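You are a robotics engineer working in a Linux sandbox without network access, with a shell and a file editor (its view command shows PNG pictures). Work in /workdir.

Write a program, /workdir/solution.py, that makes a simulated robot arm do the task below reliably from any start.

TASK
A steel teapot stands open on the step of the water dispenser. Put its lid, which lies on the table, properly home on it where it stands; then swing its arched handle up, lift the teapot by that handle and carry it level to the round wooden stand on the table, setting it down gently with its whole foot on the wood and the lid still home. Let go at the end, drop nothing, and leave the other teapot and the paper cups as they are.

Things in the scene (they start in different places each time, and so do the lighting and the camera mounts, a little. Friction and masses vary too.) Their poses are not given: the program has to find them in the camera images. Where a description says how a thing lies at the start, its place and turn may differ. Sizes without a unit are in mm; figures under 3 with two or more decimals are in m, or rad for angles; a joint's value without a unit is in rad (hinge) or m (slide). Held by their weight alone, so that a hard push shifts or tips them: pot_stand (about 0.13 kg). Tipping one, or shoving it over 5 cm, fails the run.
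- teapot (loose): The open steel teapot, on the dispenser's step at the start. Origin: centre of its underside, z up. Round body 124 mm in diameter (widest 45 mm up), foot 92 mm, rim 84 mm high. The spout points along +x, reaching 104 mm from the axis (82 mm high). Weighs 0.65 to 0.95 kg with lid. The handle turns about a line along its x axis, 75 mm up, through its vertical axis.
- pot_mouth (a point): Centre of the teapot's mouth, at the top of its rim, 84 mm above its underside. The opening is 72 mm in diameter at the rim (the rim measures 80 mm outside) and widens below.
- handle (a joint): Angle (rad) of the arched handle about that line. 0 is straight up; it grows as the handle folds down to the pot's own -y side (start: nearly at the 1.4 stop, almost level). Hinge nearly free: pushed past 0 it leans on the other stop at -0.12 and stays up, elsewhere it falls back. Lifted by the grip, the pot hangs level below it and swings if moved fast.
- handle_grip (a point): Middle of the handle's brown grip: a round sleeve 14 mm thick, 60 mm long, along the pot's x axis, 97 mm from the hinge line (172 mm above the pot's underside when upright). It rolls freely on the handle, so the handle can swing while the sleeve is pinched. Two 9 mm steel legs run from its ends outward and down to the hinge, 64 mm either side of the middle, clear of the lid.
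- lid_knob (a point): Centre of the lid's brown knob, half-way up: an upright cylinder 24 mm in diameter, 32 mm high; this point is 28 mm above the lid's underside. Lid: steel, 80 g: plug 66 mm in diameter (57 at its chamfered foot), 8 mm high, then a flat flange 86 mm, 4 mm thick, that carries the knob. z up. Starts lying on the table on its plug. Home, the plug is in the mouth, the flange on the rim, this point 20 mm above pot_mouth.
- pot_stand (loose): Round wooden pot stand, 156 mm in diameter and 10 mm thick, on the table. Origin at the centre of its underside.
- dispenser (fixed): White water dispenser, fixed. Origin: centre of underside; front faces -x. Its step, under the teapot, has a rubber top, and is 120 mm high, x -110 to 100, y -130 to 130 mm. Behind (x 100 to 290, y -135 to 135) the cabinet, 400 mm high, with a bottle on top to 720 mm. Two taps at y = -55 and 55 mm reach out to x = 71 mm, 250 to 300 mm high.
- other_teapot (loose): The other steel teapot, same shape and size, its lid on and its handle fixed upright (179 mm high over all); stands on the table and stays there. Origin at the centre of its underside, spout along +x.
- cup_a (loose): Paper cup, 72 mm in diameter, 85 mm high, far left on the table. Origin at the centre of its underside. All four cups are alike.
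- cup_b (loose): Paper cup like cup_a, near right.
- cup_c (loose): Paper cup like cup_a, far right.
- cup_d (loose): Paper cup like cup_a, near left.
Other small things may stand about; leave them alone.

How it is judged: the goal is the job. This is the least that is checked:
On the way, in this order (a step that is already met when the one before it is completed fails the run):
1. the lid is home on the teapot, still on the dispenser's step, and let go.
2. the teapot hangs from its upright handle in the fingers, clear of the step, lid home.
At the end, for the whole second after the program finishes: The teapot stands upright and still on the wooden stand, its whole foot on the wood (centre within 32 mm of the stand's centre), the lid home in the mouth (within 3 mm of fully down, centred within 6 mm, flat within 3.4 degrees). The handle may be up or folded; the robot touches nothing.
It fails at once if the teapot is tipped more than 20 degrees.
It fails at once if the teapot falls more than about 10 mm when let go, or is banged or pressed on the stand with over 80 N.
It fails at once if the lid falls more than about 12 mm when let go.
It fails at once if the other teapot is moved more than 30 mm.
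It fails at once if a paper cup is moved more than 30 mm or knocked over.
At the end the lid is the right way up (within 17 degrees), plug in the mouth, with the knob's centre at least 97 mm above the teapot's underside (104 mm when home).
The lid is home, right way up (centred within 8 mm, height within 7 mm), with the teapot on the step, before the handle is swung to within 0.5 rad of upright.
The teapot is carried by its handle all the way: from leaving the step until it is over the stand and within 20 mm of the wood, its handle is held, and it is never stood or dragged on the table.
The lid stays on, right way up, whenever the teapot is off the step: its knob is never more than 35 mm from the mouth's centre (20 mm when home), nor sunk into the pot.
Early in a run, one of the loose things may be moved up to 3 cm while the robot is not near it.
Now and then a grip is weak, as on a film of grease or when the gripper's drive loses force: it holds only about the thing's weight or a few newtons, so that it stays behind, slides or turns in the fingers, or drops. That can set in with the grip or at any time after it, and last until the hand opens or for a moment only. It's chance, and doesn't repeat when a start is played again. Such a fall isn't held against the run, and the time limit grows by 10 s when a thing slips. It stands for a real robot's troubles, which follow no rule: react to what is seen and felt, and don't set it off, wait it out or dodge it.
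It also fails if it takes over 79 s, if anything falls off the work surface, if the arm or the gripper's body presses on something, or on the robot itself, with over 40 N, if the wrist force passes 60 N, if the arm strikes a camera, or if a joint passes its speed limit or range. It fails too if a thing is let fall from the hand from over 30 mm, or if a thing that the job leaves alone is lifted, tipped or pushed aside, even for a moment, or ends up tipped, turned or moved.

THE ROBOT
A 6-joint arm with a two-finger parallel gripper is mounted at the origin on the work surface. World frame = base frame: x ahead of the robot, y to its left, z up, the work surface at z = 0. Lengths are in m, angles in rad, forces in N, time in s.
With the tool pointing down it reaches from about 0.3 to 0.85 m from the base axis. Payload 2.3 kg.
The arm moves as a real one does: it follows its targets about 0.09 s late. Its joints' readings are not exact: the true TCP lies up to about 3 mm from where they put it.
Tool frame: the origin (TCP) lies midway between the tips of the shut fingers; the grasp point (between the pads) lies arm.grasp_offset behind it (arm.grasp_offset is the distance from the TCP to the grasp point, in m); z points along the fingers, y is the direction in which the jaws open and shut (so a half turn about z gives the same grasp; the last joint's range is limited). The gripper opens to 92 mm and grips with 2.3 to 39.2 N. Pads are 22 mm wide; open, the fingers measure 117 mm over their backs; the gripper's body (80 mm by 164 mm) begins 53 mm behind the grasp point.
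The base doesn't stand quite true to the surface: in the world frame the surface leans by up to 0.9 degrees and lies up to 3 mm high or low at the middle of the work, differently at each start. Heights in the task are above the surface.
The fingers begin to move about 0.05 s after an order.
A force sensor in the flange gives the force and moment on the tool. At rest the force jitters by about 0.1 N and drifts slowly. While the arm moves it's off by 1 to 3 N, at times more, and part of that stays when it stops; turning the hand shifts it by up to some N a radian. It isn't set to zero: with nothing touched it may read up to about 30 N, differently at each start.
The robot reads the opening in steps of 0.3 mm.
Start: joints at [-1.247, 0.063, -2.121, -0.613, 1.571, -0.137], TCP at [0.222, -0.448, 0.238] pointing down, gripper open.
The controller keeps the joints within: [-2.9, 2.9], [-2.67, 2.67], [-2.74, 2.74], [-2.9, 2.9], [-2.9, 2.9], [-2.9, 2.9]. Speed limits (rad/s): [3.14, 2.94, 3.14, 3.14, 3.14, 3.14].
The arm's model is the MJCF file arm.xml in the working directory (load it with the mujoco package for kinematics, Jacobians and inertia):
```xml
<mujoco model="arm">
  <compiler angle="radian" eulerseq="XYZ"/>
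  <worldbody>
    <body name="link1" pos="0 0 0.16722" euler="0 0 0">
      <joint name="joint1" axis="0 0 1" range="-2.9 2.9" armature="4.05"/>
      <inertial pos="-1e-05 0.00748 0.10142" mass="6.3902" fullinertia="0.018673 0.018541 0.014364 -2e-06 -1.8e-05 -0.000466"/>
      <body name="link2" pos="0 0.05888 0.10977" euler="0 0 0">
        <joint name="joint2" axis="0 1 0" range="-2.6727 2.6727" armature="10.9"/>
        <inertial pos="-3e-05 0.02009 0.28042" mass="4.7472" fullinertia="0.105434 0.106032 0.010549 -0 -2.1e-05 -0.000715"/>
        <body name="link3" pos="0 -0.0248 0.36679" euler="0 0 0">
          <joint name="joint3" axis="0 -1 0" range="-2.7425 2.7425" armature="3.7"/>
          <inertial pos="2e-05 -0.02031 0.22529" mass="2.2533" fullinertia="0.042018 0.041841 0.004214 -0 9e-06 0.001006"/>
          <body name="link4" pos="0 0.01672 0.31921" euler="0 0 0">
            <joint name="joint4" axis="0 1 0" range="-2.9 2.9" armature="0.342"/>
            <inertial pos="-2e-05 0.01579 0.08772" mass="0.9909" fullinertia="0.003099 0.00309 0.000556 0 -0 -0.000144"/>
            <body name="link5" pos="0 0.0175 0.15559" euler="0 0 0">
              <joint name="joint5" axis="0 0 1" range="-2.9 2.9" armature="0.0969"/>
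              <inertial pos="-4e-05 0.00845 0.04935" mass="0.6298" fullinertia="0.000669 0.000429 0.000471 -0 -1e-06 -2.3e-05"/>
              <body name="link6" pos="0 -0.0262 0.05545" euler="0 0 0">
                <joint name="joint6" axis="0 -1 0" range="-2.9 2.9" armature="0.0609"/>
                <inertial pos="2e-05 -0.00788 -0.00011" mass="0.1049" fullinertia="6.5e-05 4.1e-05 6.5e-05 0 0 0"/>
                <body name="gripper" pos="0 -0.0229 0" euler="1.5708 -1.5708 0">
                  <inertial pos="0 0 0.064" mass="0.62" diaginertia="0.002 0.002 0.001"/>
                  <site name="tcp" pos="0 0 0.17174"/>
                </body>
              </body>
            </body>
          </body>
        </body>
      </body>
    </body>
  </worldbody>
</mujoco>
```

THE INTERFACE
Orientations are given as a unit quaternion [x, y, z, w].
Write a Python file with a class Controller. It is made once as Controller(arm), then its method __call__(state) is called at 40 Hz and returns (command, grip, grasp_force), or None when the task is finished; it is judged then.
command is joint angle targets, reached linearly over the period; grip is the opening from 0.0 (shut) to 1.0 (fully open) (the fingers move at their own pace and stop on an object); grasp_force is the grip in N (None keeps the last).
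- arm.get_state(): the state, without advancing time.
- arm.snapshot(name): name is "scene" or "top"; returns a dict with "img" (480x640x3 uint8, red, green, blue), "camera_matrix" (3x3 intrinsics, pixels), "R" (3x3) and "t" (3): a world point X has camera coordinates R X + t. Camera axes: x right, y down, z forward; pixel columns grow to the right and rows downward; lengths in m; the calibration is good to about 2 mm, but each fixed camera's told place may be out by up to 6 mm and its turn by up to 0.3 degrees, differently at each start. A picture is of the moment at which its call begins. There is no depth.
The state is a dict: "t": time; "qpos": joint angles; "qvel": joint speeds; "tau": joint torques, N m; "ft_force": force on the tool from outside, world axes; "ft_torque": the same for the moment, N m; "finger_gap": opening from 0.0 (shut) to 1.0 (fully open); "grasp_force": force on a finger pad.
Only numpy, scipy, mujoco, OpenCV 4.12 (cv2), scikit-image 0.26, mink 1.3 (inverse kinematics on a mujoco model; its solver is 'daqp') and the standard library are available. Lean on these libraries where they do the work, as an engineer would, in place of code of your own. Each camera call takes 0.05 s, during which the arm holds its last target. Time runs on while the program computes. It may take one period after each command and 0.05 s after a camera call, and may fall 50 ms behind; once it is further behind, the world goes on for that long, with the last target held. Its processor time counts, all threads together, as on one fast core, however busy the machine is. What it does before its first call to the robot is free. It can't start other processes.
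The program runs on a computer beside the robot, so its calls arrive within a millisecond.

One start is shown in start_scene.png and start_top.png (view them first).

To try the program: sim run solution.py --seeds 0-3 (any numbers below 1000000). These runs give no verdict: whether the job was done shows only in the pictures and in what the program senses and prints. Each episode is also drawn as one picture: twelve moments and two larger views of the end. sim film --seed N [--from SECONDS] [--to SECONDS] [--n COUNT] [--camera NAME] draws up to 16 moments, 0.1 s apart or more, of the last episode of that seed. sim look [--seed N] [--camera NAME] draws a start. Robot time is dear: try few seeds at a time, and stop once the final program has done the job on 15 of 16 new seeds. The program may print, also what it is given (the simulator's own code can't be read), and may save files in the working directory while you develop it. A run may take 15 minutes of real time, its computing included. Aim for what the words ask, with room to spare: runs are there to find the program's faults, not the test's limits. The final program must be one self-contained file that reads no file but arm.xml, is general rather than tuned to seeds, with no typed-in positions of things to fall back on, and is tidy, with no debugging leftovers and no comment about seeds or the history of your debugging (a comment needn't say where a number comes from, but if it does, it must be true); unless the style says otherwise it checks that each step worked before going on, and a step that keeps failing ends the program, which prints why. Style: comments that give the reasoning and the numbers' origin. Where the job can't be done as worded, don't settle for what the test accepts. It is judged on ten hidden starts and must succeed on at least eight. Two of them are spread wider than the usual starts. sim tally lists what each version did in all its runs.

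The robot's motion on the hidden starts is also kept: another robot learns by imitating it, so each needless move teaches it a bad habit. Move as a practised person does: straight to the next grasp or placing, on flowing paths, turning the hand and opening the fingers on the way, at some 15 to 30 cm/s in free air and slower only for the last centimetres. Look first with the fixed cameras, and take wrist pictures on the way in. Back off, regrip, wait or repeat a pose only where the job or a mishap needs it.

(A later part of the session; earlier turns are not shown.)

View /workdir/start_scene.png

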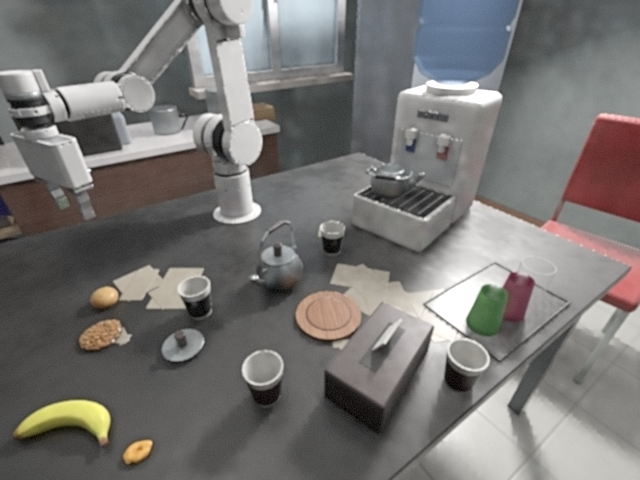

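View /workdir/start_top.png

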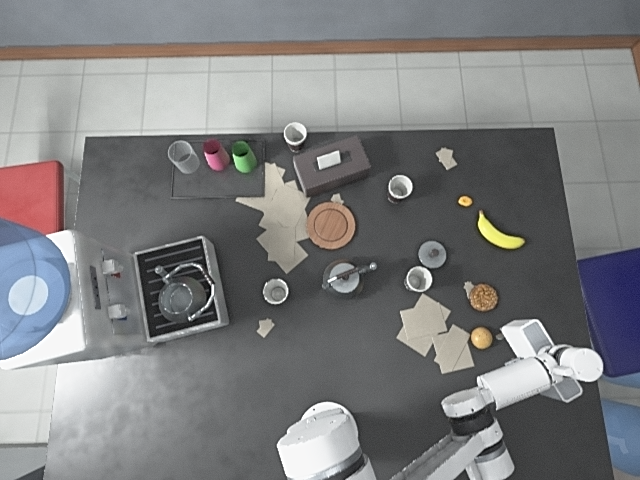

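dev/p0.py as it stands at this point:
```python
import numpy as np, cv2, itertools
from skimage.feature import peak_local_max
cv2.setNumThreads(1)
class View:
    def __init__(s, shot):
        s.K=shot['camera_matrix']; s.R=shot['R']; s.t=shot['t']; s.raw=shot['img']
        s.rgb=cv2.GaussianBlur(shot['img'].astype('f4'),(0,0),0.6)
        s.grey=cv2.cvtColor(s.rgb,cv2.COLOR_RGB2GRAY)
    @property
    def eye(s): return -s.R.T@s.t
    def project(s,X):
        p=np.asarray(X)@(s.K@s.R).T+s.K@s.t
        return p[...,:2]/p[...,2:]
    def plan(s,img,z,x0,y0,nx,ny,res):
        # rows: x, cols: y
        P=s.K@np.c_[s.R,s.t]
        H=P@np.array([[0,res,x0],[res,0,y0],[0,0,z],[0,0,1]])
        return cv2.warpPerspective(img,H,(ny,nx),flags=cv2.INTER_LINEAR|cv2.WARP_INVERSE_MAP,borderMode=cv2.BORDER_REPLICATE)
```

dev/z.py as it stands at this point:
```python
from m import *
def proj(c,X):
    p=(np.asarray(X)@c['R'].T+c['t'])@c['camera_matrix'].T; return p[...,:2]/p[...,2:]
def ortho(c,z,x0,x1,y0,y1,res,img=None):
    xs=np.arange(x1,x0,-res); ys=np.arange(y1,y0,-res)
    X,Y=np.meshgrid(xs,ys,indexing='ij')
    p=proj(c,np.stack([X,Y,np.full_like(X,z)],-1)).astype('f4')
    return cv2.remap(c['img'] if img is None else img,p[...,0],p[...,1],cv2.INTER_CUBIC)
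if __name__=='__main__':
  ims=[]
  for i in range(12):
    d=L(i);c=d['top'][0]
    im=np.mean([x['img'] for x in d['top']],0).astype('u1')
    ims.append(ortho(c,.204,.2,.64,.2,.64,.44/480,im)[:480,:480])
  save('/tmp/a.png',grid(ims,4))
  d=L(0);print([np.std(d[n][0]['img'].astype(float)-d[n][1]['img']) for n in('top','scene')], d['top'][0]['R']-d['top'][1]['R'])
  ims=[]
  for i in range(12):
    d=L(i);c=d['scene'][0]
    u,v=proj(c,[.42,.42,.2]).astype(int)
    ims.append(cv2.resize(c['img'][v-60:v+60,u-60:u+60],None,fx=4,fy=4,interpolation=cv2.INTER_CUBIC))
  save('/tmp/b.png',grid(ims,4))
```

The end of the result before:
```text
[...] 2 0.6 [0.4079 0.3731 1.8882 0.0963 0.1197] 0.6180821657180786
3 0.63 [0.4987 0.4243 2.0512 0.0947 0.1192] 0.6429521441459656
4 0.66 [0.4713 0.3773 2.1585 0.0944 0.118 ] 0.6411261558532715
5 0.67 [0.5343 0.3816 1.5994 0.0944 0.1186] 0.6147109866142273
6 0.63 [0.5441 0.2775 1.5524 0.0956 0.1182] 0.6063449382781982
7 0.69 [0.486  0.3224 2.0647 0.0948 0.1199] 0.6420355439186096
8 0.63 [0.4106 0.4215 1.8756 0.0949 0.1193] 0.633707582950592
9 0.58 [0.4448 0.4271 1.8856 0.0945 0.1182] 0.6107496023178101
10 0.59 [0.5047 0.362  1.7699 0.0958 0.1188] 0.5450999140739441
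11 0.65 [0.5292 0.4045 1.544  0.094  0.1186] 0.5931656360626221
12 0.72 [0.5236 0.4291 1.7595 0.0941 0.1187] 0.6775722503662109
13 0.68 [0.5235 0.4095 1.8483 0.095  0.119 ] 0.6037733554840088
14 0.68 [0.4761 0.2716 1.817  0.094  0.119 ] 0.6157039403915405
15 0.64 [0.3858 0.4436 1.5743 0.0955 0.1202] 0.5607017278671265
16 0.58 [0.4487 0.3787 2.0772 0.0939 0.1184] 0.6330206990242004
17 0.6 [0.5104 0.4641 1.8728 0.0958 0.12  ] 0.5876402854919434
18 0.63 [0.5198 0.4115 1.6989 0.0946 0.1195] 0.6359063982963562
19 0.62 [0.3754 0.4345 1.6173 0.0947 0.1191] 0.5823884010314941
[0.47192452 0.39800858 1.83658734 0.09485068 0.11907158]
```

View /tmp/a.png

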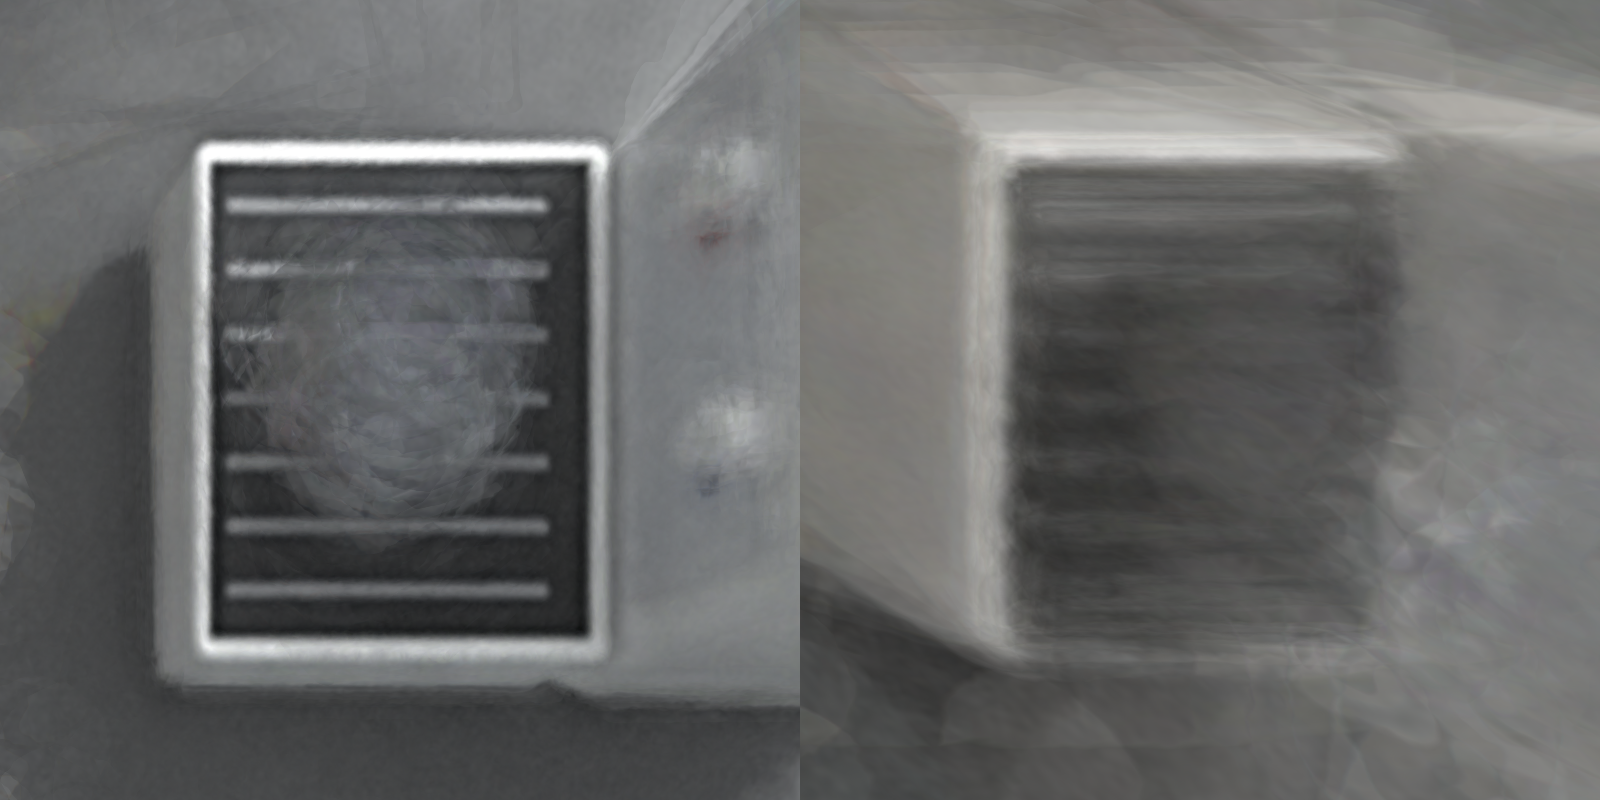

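```bash
cd /workdir/dev; cat > p1.py <<'E'
import numpy as np, cv2, itertools
from dataclasses import dataclass
from skimage.feature import peak_local_max
from p0 import View
def rz(a):
    a=np.asarray(a,float);c,s=np.cos(a),np.sin(a);z=0*a
    return np.stack([np.stack([c,-s,z],-1),np.stack([s,c,z],-1),np.stack([z,z,z+1],-1)],-2)
def sample(img,px):
    return cv2.remap(img,px.astype('f4'),None,cv2.INTER_LINEAR,borderMode=cv2.BORDER_REPLICATE)
@dataclass
class Curve:
    pts:np.ndarray; tan:np.ndarray; kind:str; reach:float=1.0; weight:float=1.0
def circle(r,z,kind,n=48,**k):
    a=np.arange(n)*2*np.pi/n
    return Curve(np.c_[r*np.cos(a),r*np.sin(a),np.full(n,z)],np.c_[-np.sin(a),np.cos(a),0*a],kind,**k)
def lines(c,kind,step=.006,**k):
    P=[];T=[]
    c=np.array(c,float)
    for a,b in zip(c[:-1],c[1:]):
        l=np.linalg.norm(b-a);n=max(1,round(l/step));P.append(a+np.outer((np.arange(n)+.5)/n,b-a));T.append(np.tile((b-a)/l,(n,1)))
    return Curve(np.vstack(P),np.vstack(T),kind,**k)
def score(v,curves,poses,detail=False):
    poses=np.atleast_2d(poses);Rt=rz(poses[:,3]).transpose(0,2,1);tot=0;W=0;det=[]
    for c in curves:
        X=c.pts@Rt+poses[:,None,:3];p=v.project(X);d=v.project(X+1e-3*(c.tan@Rt))-p
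        n=np.stack([d[...,1],-d[...,0]],-1);n*=c.reach/np.linalg.norm(n,axis=-1,keepdims=True)
        if c.kind=='edge':
            r=np.abs(sample(v.rgb,p+n)-sample(v.rgb,p-n)).max(-1)
        else:
            a,b=sample(v.grey,p+n),sample(v.grey,p-n)
            if c.kind=='bright':r=a-b
            elif c.kind=='dark':r=b-a
            elif c.kind=='ridge':r=sample(v.grey,p)-(a+b)/2-abs(a-b)/4
            elif c.kind=='valley':r=(a+b)/2-sample(v.grey,p)-abs(a-b)/4
        s=(r/(abs(r)+30)).mean(1);det.append(s);tot=tot+c.weight*s;W+=c.weight
    return np.array(det).T if detail else tot/W
def refine(f,p,steps,rounds=4):
    p=np.array(p,float);steps=np.array(steps,float)
    G=np.array(list(itertools.product(*[(0,-1,1) if s else (0,) for s in steps])))
    for _ in range(rounds):
        for _ in range(6):
            c=p+G*steps;s=f(c);k=s.argmax();p=c[k]
            if k==0:break
        steps=steps/2
    return p,s[k]
def handle(angle,shape=((.064,0),(.060,.05),(.045,.082),(.03,.097))):
    out=[]
    for sg in(1,-1):
        out.append(lines([(sg*x,-r*np.sin(angle),.075+r*np.cos(angle)) for x,r in shape],'ridge',reach=2.6))
    return out
RIM=circle(.038,.084,'ridge',reach=1.7)
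BODY=circle(.062,.045,'bright',weight=.5)
SPOUT=lines([(.075,0,.065),(.1,0,.082)],'ridge',reach=3.5,weight=.3)
POT=[RIM,BODY,SPOUT]+handle(1.4)
def draw(v,items,c,half=45,k=5):
    u,w=v.project(c);x0,y0=int(u)-half,int(w)-half
    im=cv2.warpAffine(v.raw,np.array([[k,0,-k*x0],[0,k,-k*y0]],float),(2*half*k,)*2,flags=cv2.INTER_CUBIC)
    for curves,p in items:
        for cu in curves:
            for q in (v.project(cu.pts@rz(p[3]).T+p[:3])-[x0,y0])*k: cv2.circle(im,tuple(np.round(q).astype(int)),1,(255,0,0),-1)
    return im
E
cat > t2.py <<'E'
from z import *
from p1 import *
import time
mat=np.load('mat.npy');ims=[];av=[];out=[]
for i in range(20):
    v=View(L(i)['top'][0]);m=mat[i];t=time.time()
    g=np.stack(np.meshgrid(np.arange(-.075,.076,.003),np.arange(-.1,.101,.003),[.12],[0]),-1).reshape(-1,4)
    g[:,:3]=g[:,:3]@rz(m[2]).T+[m[0],m[1],0]
    s=score(v,[RIM,BODY],g);p=g[s.argmax()]
    g=np.tile(p,(120,1));g[:,3]=np.arange(120)*np.pi/60;sy=score(v,POT,g);p=g[sy.argmax()]
    p,s=refine(lambda c:score(v,POT,c),p,[.002,.002,0,.03])
    loc=rz(-m[2])@(p[:3]-[m[0],m[1],0]);out.append(p)
    far=abs((g[:,3]-p[3]+np.pi)%(2*np.pi)-np.pi)>.3
    print(i,p.round(4),round(s,2),sy[far].max().round(2),score(v,POT,p,1).round(2),(loc[:2]*1e3-[5,0]).round(),np.degrees((p[3]-m[2])%(2*np.pi)).round(),round(time.time()-t,3))
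    ims.append(draw(v,[(POT,p)],p[:3]+[0,0,.08],k=4))
    x,r=np.meshgrid(np.arange(-.13,.13,.00025),np.arange(-.07,.13,.00025))
    X=np.stack([x,-r*np.sin(1.4),.075+r*np.cos(1.4)],-1)@rz(p[3]).T+p[:3]
    av.append(cv2.remap(v.raw,v.project(X).astype('f4'),None,cv2.INTER_CUBIC))
np.save('pot.npy',out)
save('/tmp/a.png',grid(ims,5));a=np.mean(av,0).astype('u1');a[::40,::4]=[255,0,0];a[::4,::40]=[255,0,0];save('/tmp/b.png',a)
E
python t2.py
```

View /tmp/a.png

View /tmp/b.png

```text
0 [0.3784 0.4501 0.12   5.4939] 0.28 0.16 [[ 0.24  0.28  0.61  0.71 -0.22]] [-28.  52.] 226.0 0.077
1 [0.4209 0.4794 0.12   4.4882] 0.23 0.13 [[ 0.46  0.42 -0.06  0.19  0.02]] [-9. -9.] 112.0 0.065
2 [0.3844 0.3506 0.12   0.2057] 0.39 0.22 [[0.26 0.38 0.46 0.45 0.44]] [-19.  29.] 264.0 0.061
3 [0.5174 0.4265 0.12   6.0026] 0.45 0.16 [[0.25 0.12 0.48 0.69 0.57]] [-12. -18.] 226.0 0.062
4 [0.4967 0.3972 0.12   5.9765] 0.45 0.19 [[0.37 0.21 0.29 0.64 0.53]] [ -3. -32.] 219.0 0.066
5 [0.5418 0.3449 0.12   5.3668] 0.49 0.25 [[0.54 0.22 0.55 0.47 0.59]] [-42.  -6.] 216.0 0.065
6 [0.5448 0.2605 0.12   0.935 ] 0.44 0.18 [[0.35 0.41 0.6  0.25 0.68]] [-22.  -1.] 325.0 0.065
7 [0.4671 0.2796 0.12   1.2866] 0.38 0.15 [[0.2  0.37 0.5  0.3  0.61]] [-34.  37.] 315.0 0.061
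8 [0.4275 0.4173 0.12   1.178 ] 0.4 0.17 [[0.21 0.44 0.54 0.23 0.7 ]] [-14. -15.] 320.0 0.068
9 [0.4677 0.4156 0.12   5.3743] 0.57 0.22 [[0.59 0.26 0.57 0.68 0.58]] [-23. -18.] 200.0 0.06
10 [0.5374 0.3524 0.12   0.5012] 0.36 0.19 [[ 0.28  0.35 -0.03  0.27  0.64]] [-21. -30.] 287.0 0.062
11 [0.5013 0.3725 0.12   5.3707] 0.52 0.17 [[0.29 0.39 0.63 0.64 0.66]] [-38.  27.] 219.0 0.062
12 [0.5415 0.4344 0.12   5.6399] 0.53 0.25 [[0.48 0.11 0.49 0.64 0.68]] [ -3. -19.] 222.0 0.062
13 [0.5074 0.368  0.12   5.5725] 0.46 0.27 [[0.52 0.22 0.51 0.3  0.65]] [-40.  27.] 213.0 0.06
14 [0.4708 0.2599 0.12   3.6502] 0.34 0.29 [[ 0.63  0.33 -0.09  0.25  0.25]] [-15.   8.] 105.0 0.061
15 [0.3546 0.436  0.12   5.61  ] 0.4 0.2 [[0.54 0.33 0.32 0.08 0.65]] [-12.  31.] 231.0 0.064
16 [0.4853 0.377  0.12   0.2543] 0.37 0.3 [[0.51 0.28 0.32 0.47 0.18]] [-24. -31.] 256.0 0.063
17 [0.5028 0.4686 0.12   5.5128] 0.3 0.14 [[0.21 0.25 0.56 0.57 0.06]] [2. 6.] 209.0 0.061
18 [0.481  0.4125 0.12   0.7668] 0.31 0.1 [[-0.07  0.12  0.37  0.51  0.55]] [ 1. 38.] 307.0 0.062
19 [0.3623 0.4039 0.12   5.7633] 0.48 0.23 [[0.36 0.26 0.14 0.63 0.65]] [-35.  14.] 238.0 0.062
```

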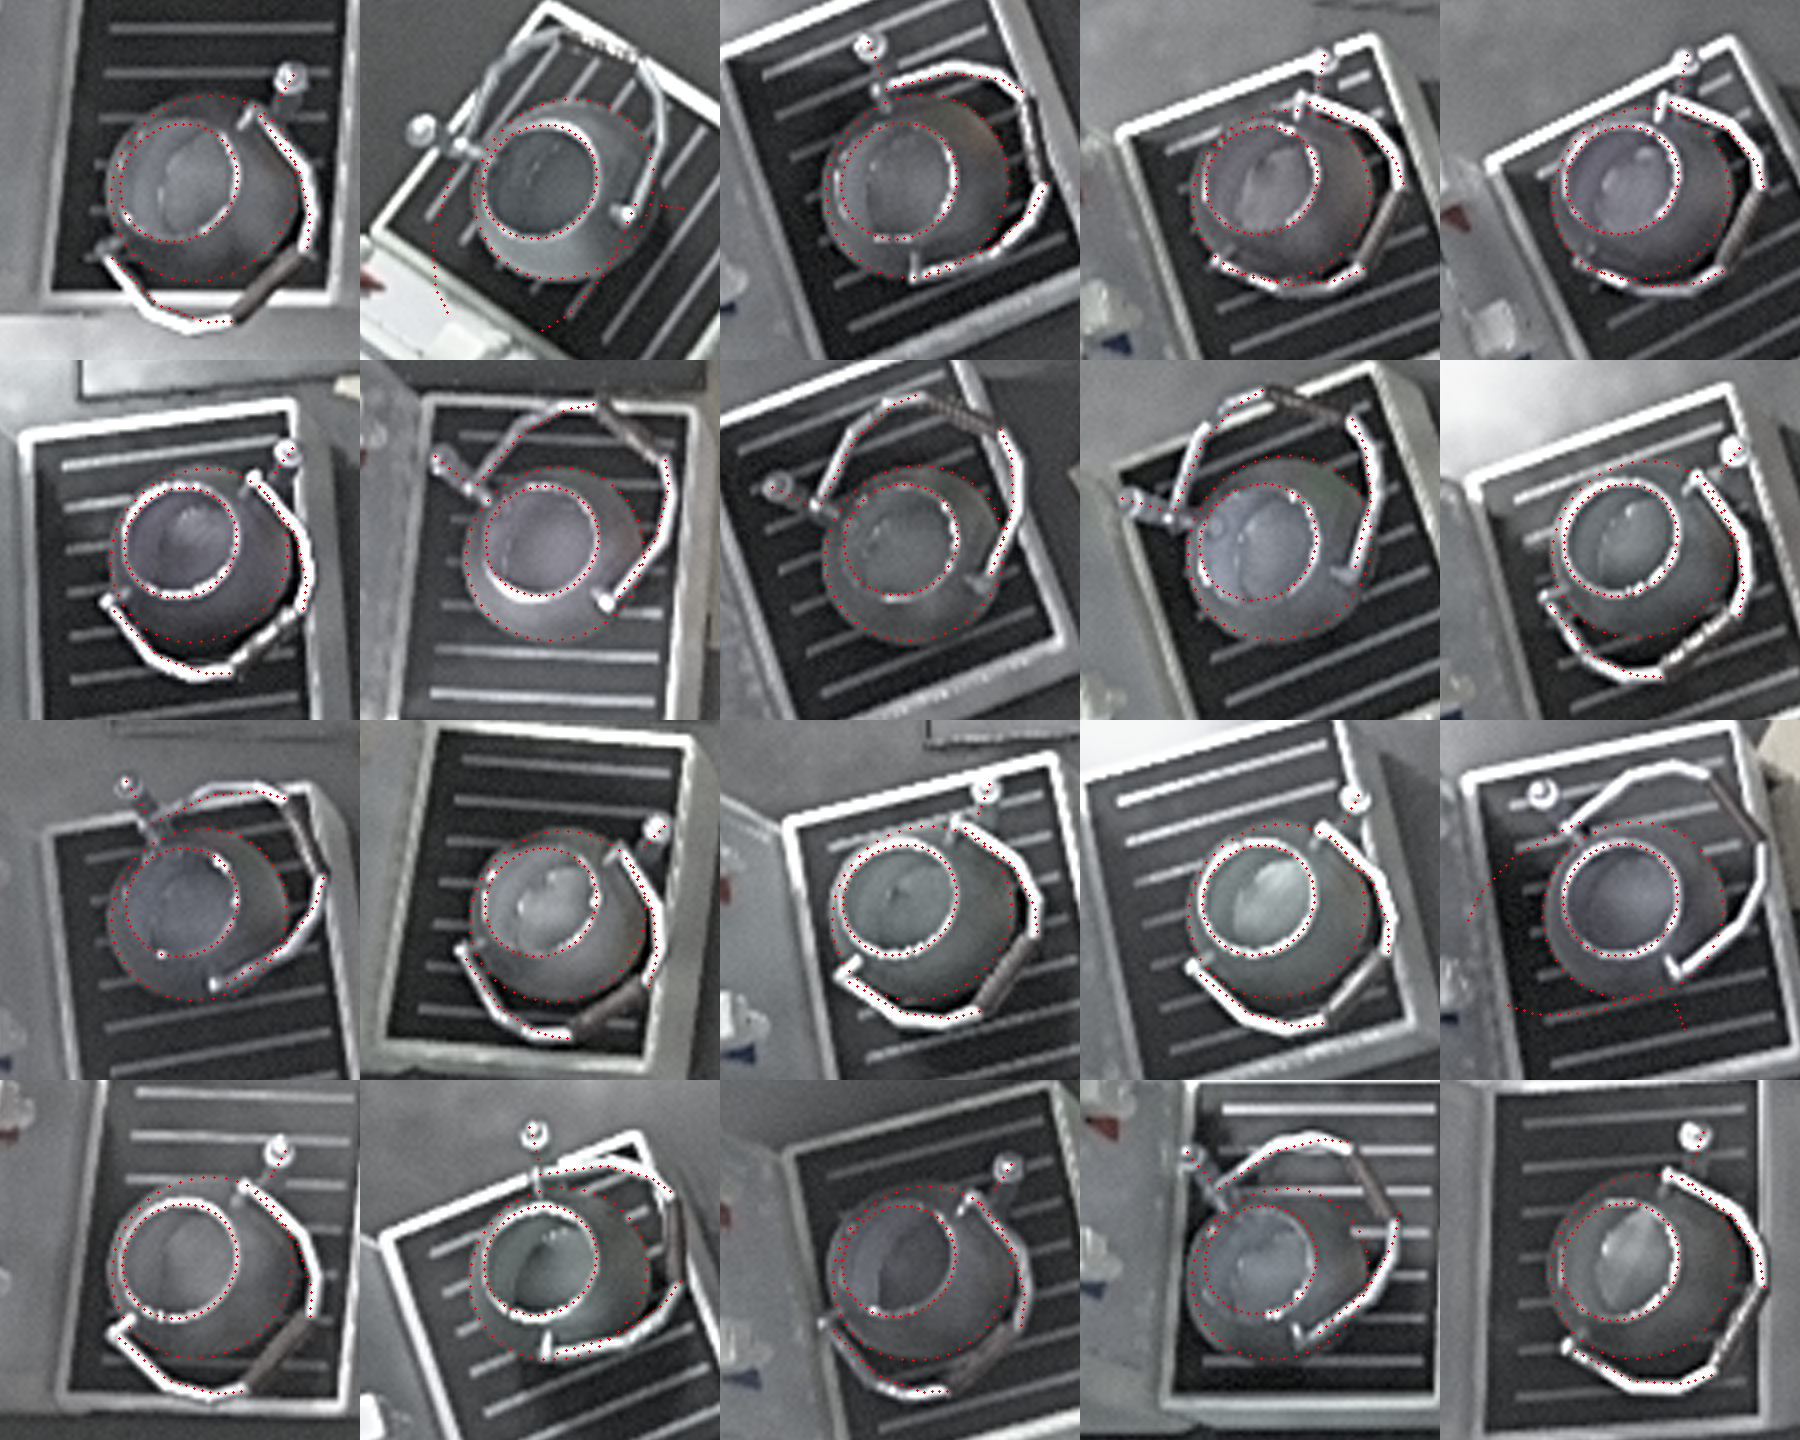

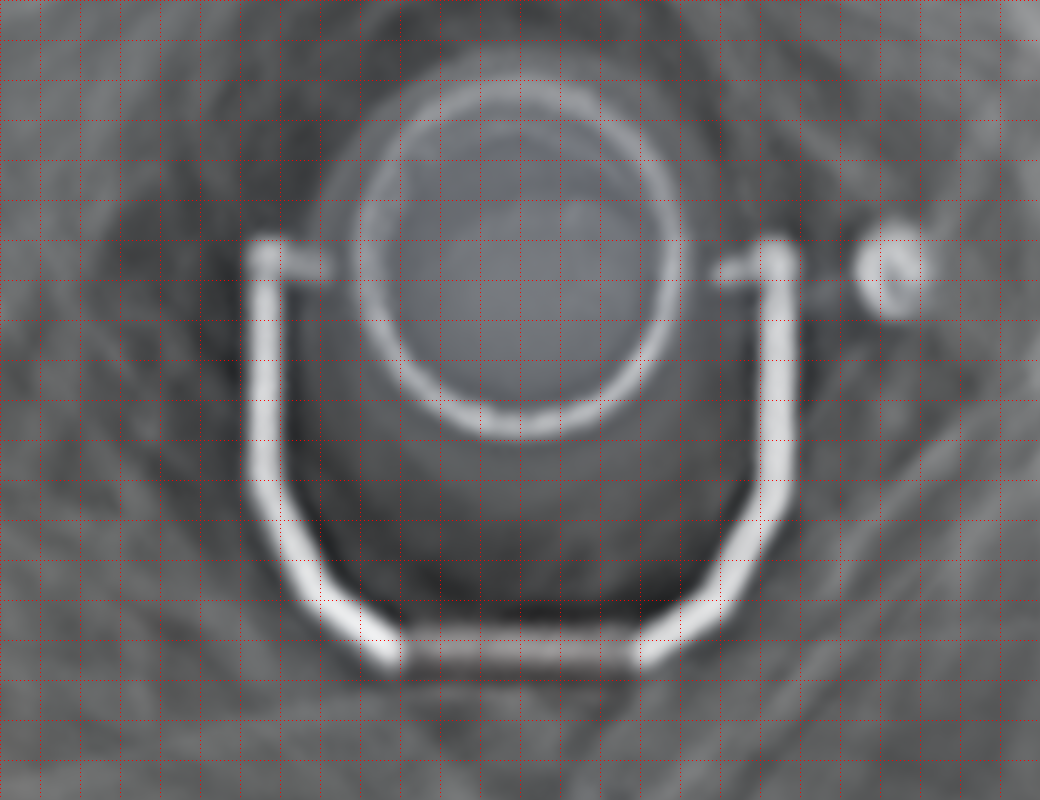

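```bash
cd /workdir/dev; cat > t3.py <<'E'
from z import *
from p1 import *
from scipy.optimize import minimize
import mujoco
pot=np.load('pot.npy');V=[View(L(i)['top'][0]) for i in range(20)];S=[View(L(i)['scene'][0]) for i in range(20)]
ok=[i for i in range(20) if i not in(1,14,18)]
def mk(x):
    sh=((.064,0),(.064,x[0]),(x[1],x[2]),(.03,.097))
    h=handle(x[3]*100,sh)
    b=circle(x[5],x[6],'bright',n=12,weight=.4);b.pts=b.pts+[x[4],x[9],0]
    return [circle(x[7],.084,'ridge',reach=1.7),circle(x[8],x[10],'bright',weight=.5),b]+h
x=np.array([.052,.05,.082,.014,.094,.009,.082,.038,.062,0,.045])
for it in range(3):
    M=mk(x)
    for i in ok: pot[i]=refine(lambda c:score(V[i],M,c),pot[i],[.001,.001,0,.02])[0]
    f=lambda y:-np.mean([score(V[i],mk(x+y*np.r_[np.ones(3),.1,np.ones(7)]*.001),pot[i])[0] for i in ok])
    o=minimize(f,np.zeros(11),method='Powell',options=dict(maxfev=300));x=x+o.x*np.r_[np.ones(3),.1,np.ones(7)]*.001;print((x*1e3).round(1),o.fun)
# robot marks
m=mujoco.MjModel.from_xml_path('../arm.xml');d=mujoco.MjData(m);d.qpos[:]=L(0)['state']['qpos'];mujoco.mj_forward(m,d)
print(d.xpos,d.site_xpos,d.site_xmat.reshape(3,3).round(3))
T=d.site_xpos[0];R=d.site_xmat.reshape(3,3)
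ims=[]
for h in(.14,.15,.16,.26,.275,.29):
    a,b=np.meshgrid(np.arange(-.12,.12,.0005),np.arange(-.12,.12,.0005));X=np.stack([a,b,0*a-h],-1)@R.T+T
    im=np.mean([cv2.remap(v.raw,v.project(X).astype('f4'),None,cv2.INTER_CUBIC) for v in V],0).astype('u1');im[::40,::4]=[255,0,0];im[::4,::40]=[255,0,0];im[240]=im[:,240]=[0,255,0];ims.append(im)
save('/tmp/a.png',grid(ims,3))
E
python t3.py
```

View /tmp/a.png

```text
[54.7 50.1 81.6 13.7 91.7  9.3 80.8 38.2 63.5 -0.6 41.7] -0.6241324
[54.7 50.4 81.9 13.7 91.5  9.4 80.6 38.2 63.6 -0.6 42.3] -0.62652344
[54.2 50.4 81.9 13.7 91.5  9.4 80.6 38.2 63.6 -0.6 42.3] -0.62665844
[[ 0.          0.          0.        ]
 [ 0.          0.          0.16722   ]
 [ 0.0558205   0.01873302  0.27699   ]
 [ 0.03970405 -0.01119251  0.64304282]
 [ 0.1385568  -0.25320032  0.45910006]
 [ 0.20464928 -0.39513771  0.45885589]
 [ 0.22227808 -0.44766734  0.4325689 ]
 [ 0.22226678 -0.44763322  0.40966893]] [[ 0.22218259 -0.44737709  0.23792914]] [[ 0.445 -0.896 -0.   ]
 [-0.896 -0.445  0.001]
 [-0.002 -0.    -1.   ]]
```

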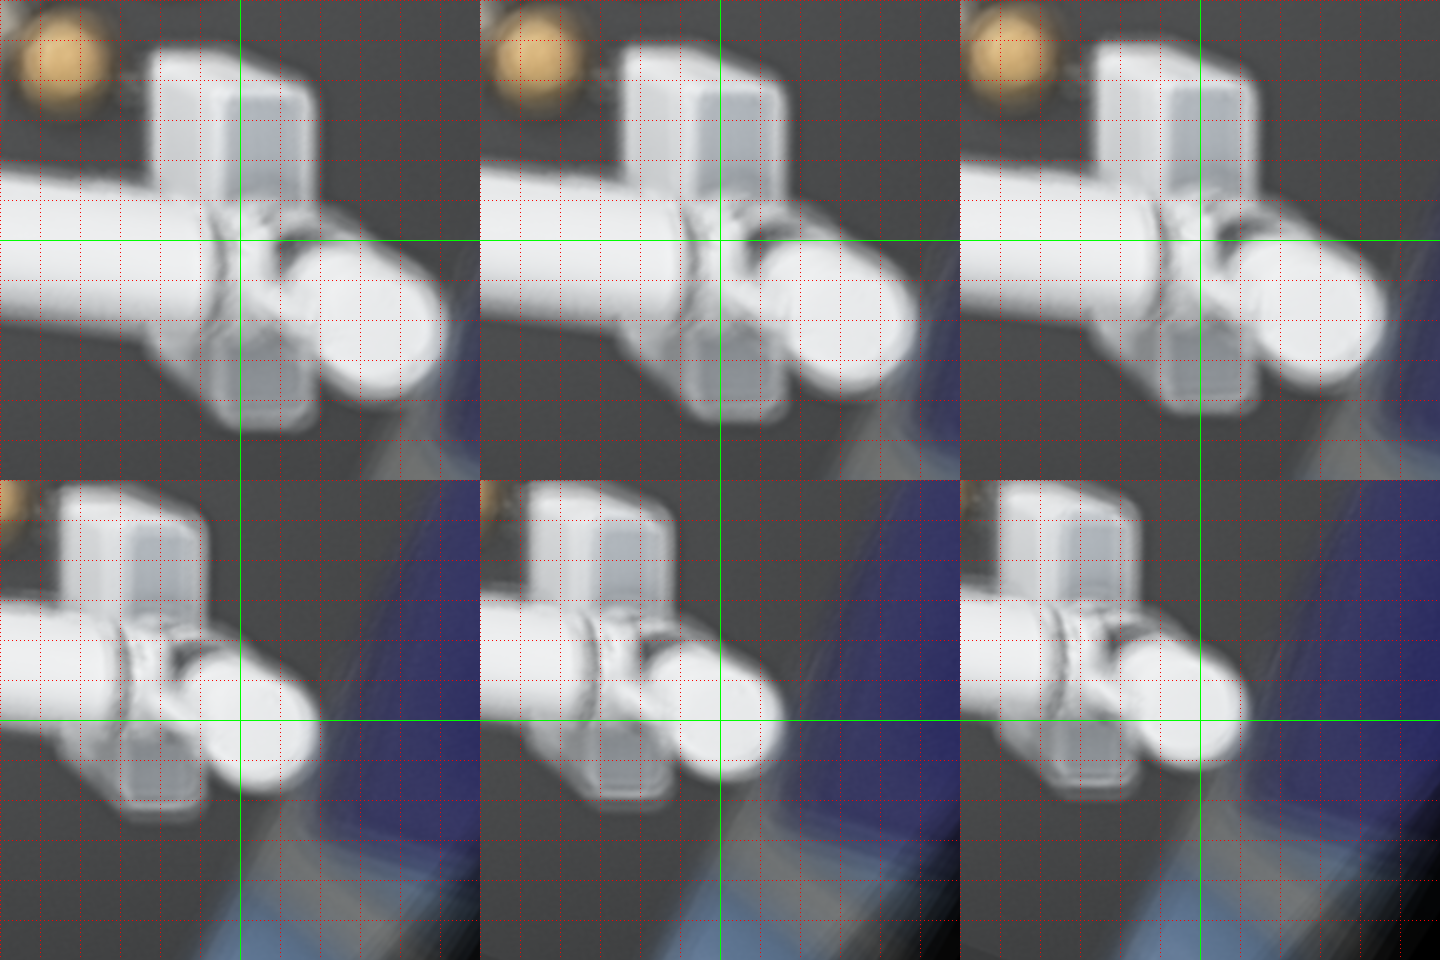

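```bash
cd /workdir/dev; cat > t4.py <<'E'
from z import *
from p1 import *
import mujoco
mat=np.load('mat.npy')
m=mujoco.MjModel.from_xml_path('../arm.xml');d=mujoco.MjData(m);d.qpos[:]=L(0)['state']['qpos'];mujoco.mj_forward(m,d)
def cyl(a,b,r):
    a=np.array(a,float);b=np.array(b,float);u=(b-a)/np.linalg.norm(b-a);e=np.cross(u,[.3,.5,.8]);e/=np.linalg.norm(e);f=np.cross(u,e);t=np.linspace(0,6.28,30)[:,None]
    c=r*(np.cos(t)*e+np.sin(t)*f);return np.vstack([a+c,b+c])
def box(lo,hi): return np.array(list(itertools.product(*zip(lo,hi))))
parts=[('link3',cyl([0,-.02,0],[0,-.02,.32],.04)),('link4',cyl([0,-.1,0],[0,.045,0],.037)),('link4',cyl([0,.0175,.04],[0,.0175,.155],.037)),('link5',cyl([0,-.04,.0555],[0,.054,.0555],.034)),('gripper',box([-.028,-.081,.008],[.028,.081,.107])),('link2',cyl([0,-.1,.367],[0,.06,.367],.055)),('link2',cyl([0,.02,0],[0,.02,.367],.05))]
ims=[]
for i,n in[(1,'scene'),(1,'top'),(10,'scene'),(10,'top')]:
    v=View(L(i)[n][0]);im=cv2.resize(v.raw,None,fx=1.5,fy=1.5,interpolation=cv2.INTER_CUBIC)
    def dr(X): cv2.polylines(im,[cv2.convexHull(((v.project(X)+.5)*1.5).astype('i4'))],True,(255,0,0))
    for b,P in parts: dr(P@d.body(b).xmat.reshape(3,3).T+d.body(b).xpos)
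    p=mat[i];R=rz(p[2]);o=np.r_[p[:2],0]+R@[.005,0,0]
    for P in[cyl([.195,0,.47],[.195,0,.72],.125),box([.1,-.135,0],[.29,.135,.4]),box([.071,-.07,.25],[.1,.07,.3])]:dr(P@R.T+o)
    ims.append(im)
save('/tmp/a.png',grid(ims,2))
ims=[]
for z in(.05,.065,.08):
  for n in('top','scene'):
    im=ortho(L(10)[n][0],z,.55,.9,-.25,.25,.001);im[::50,::4]=[255,0,0];im[::4,::50]=[255,0,0];ims.append(im)
save('/tmp/b.png',grid(ims,2))
E
python t4.py
```

View /tmp/a.png

View /tmp/b.png

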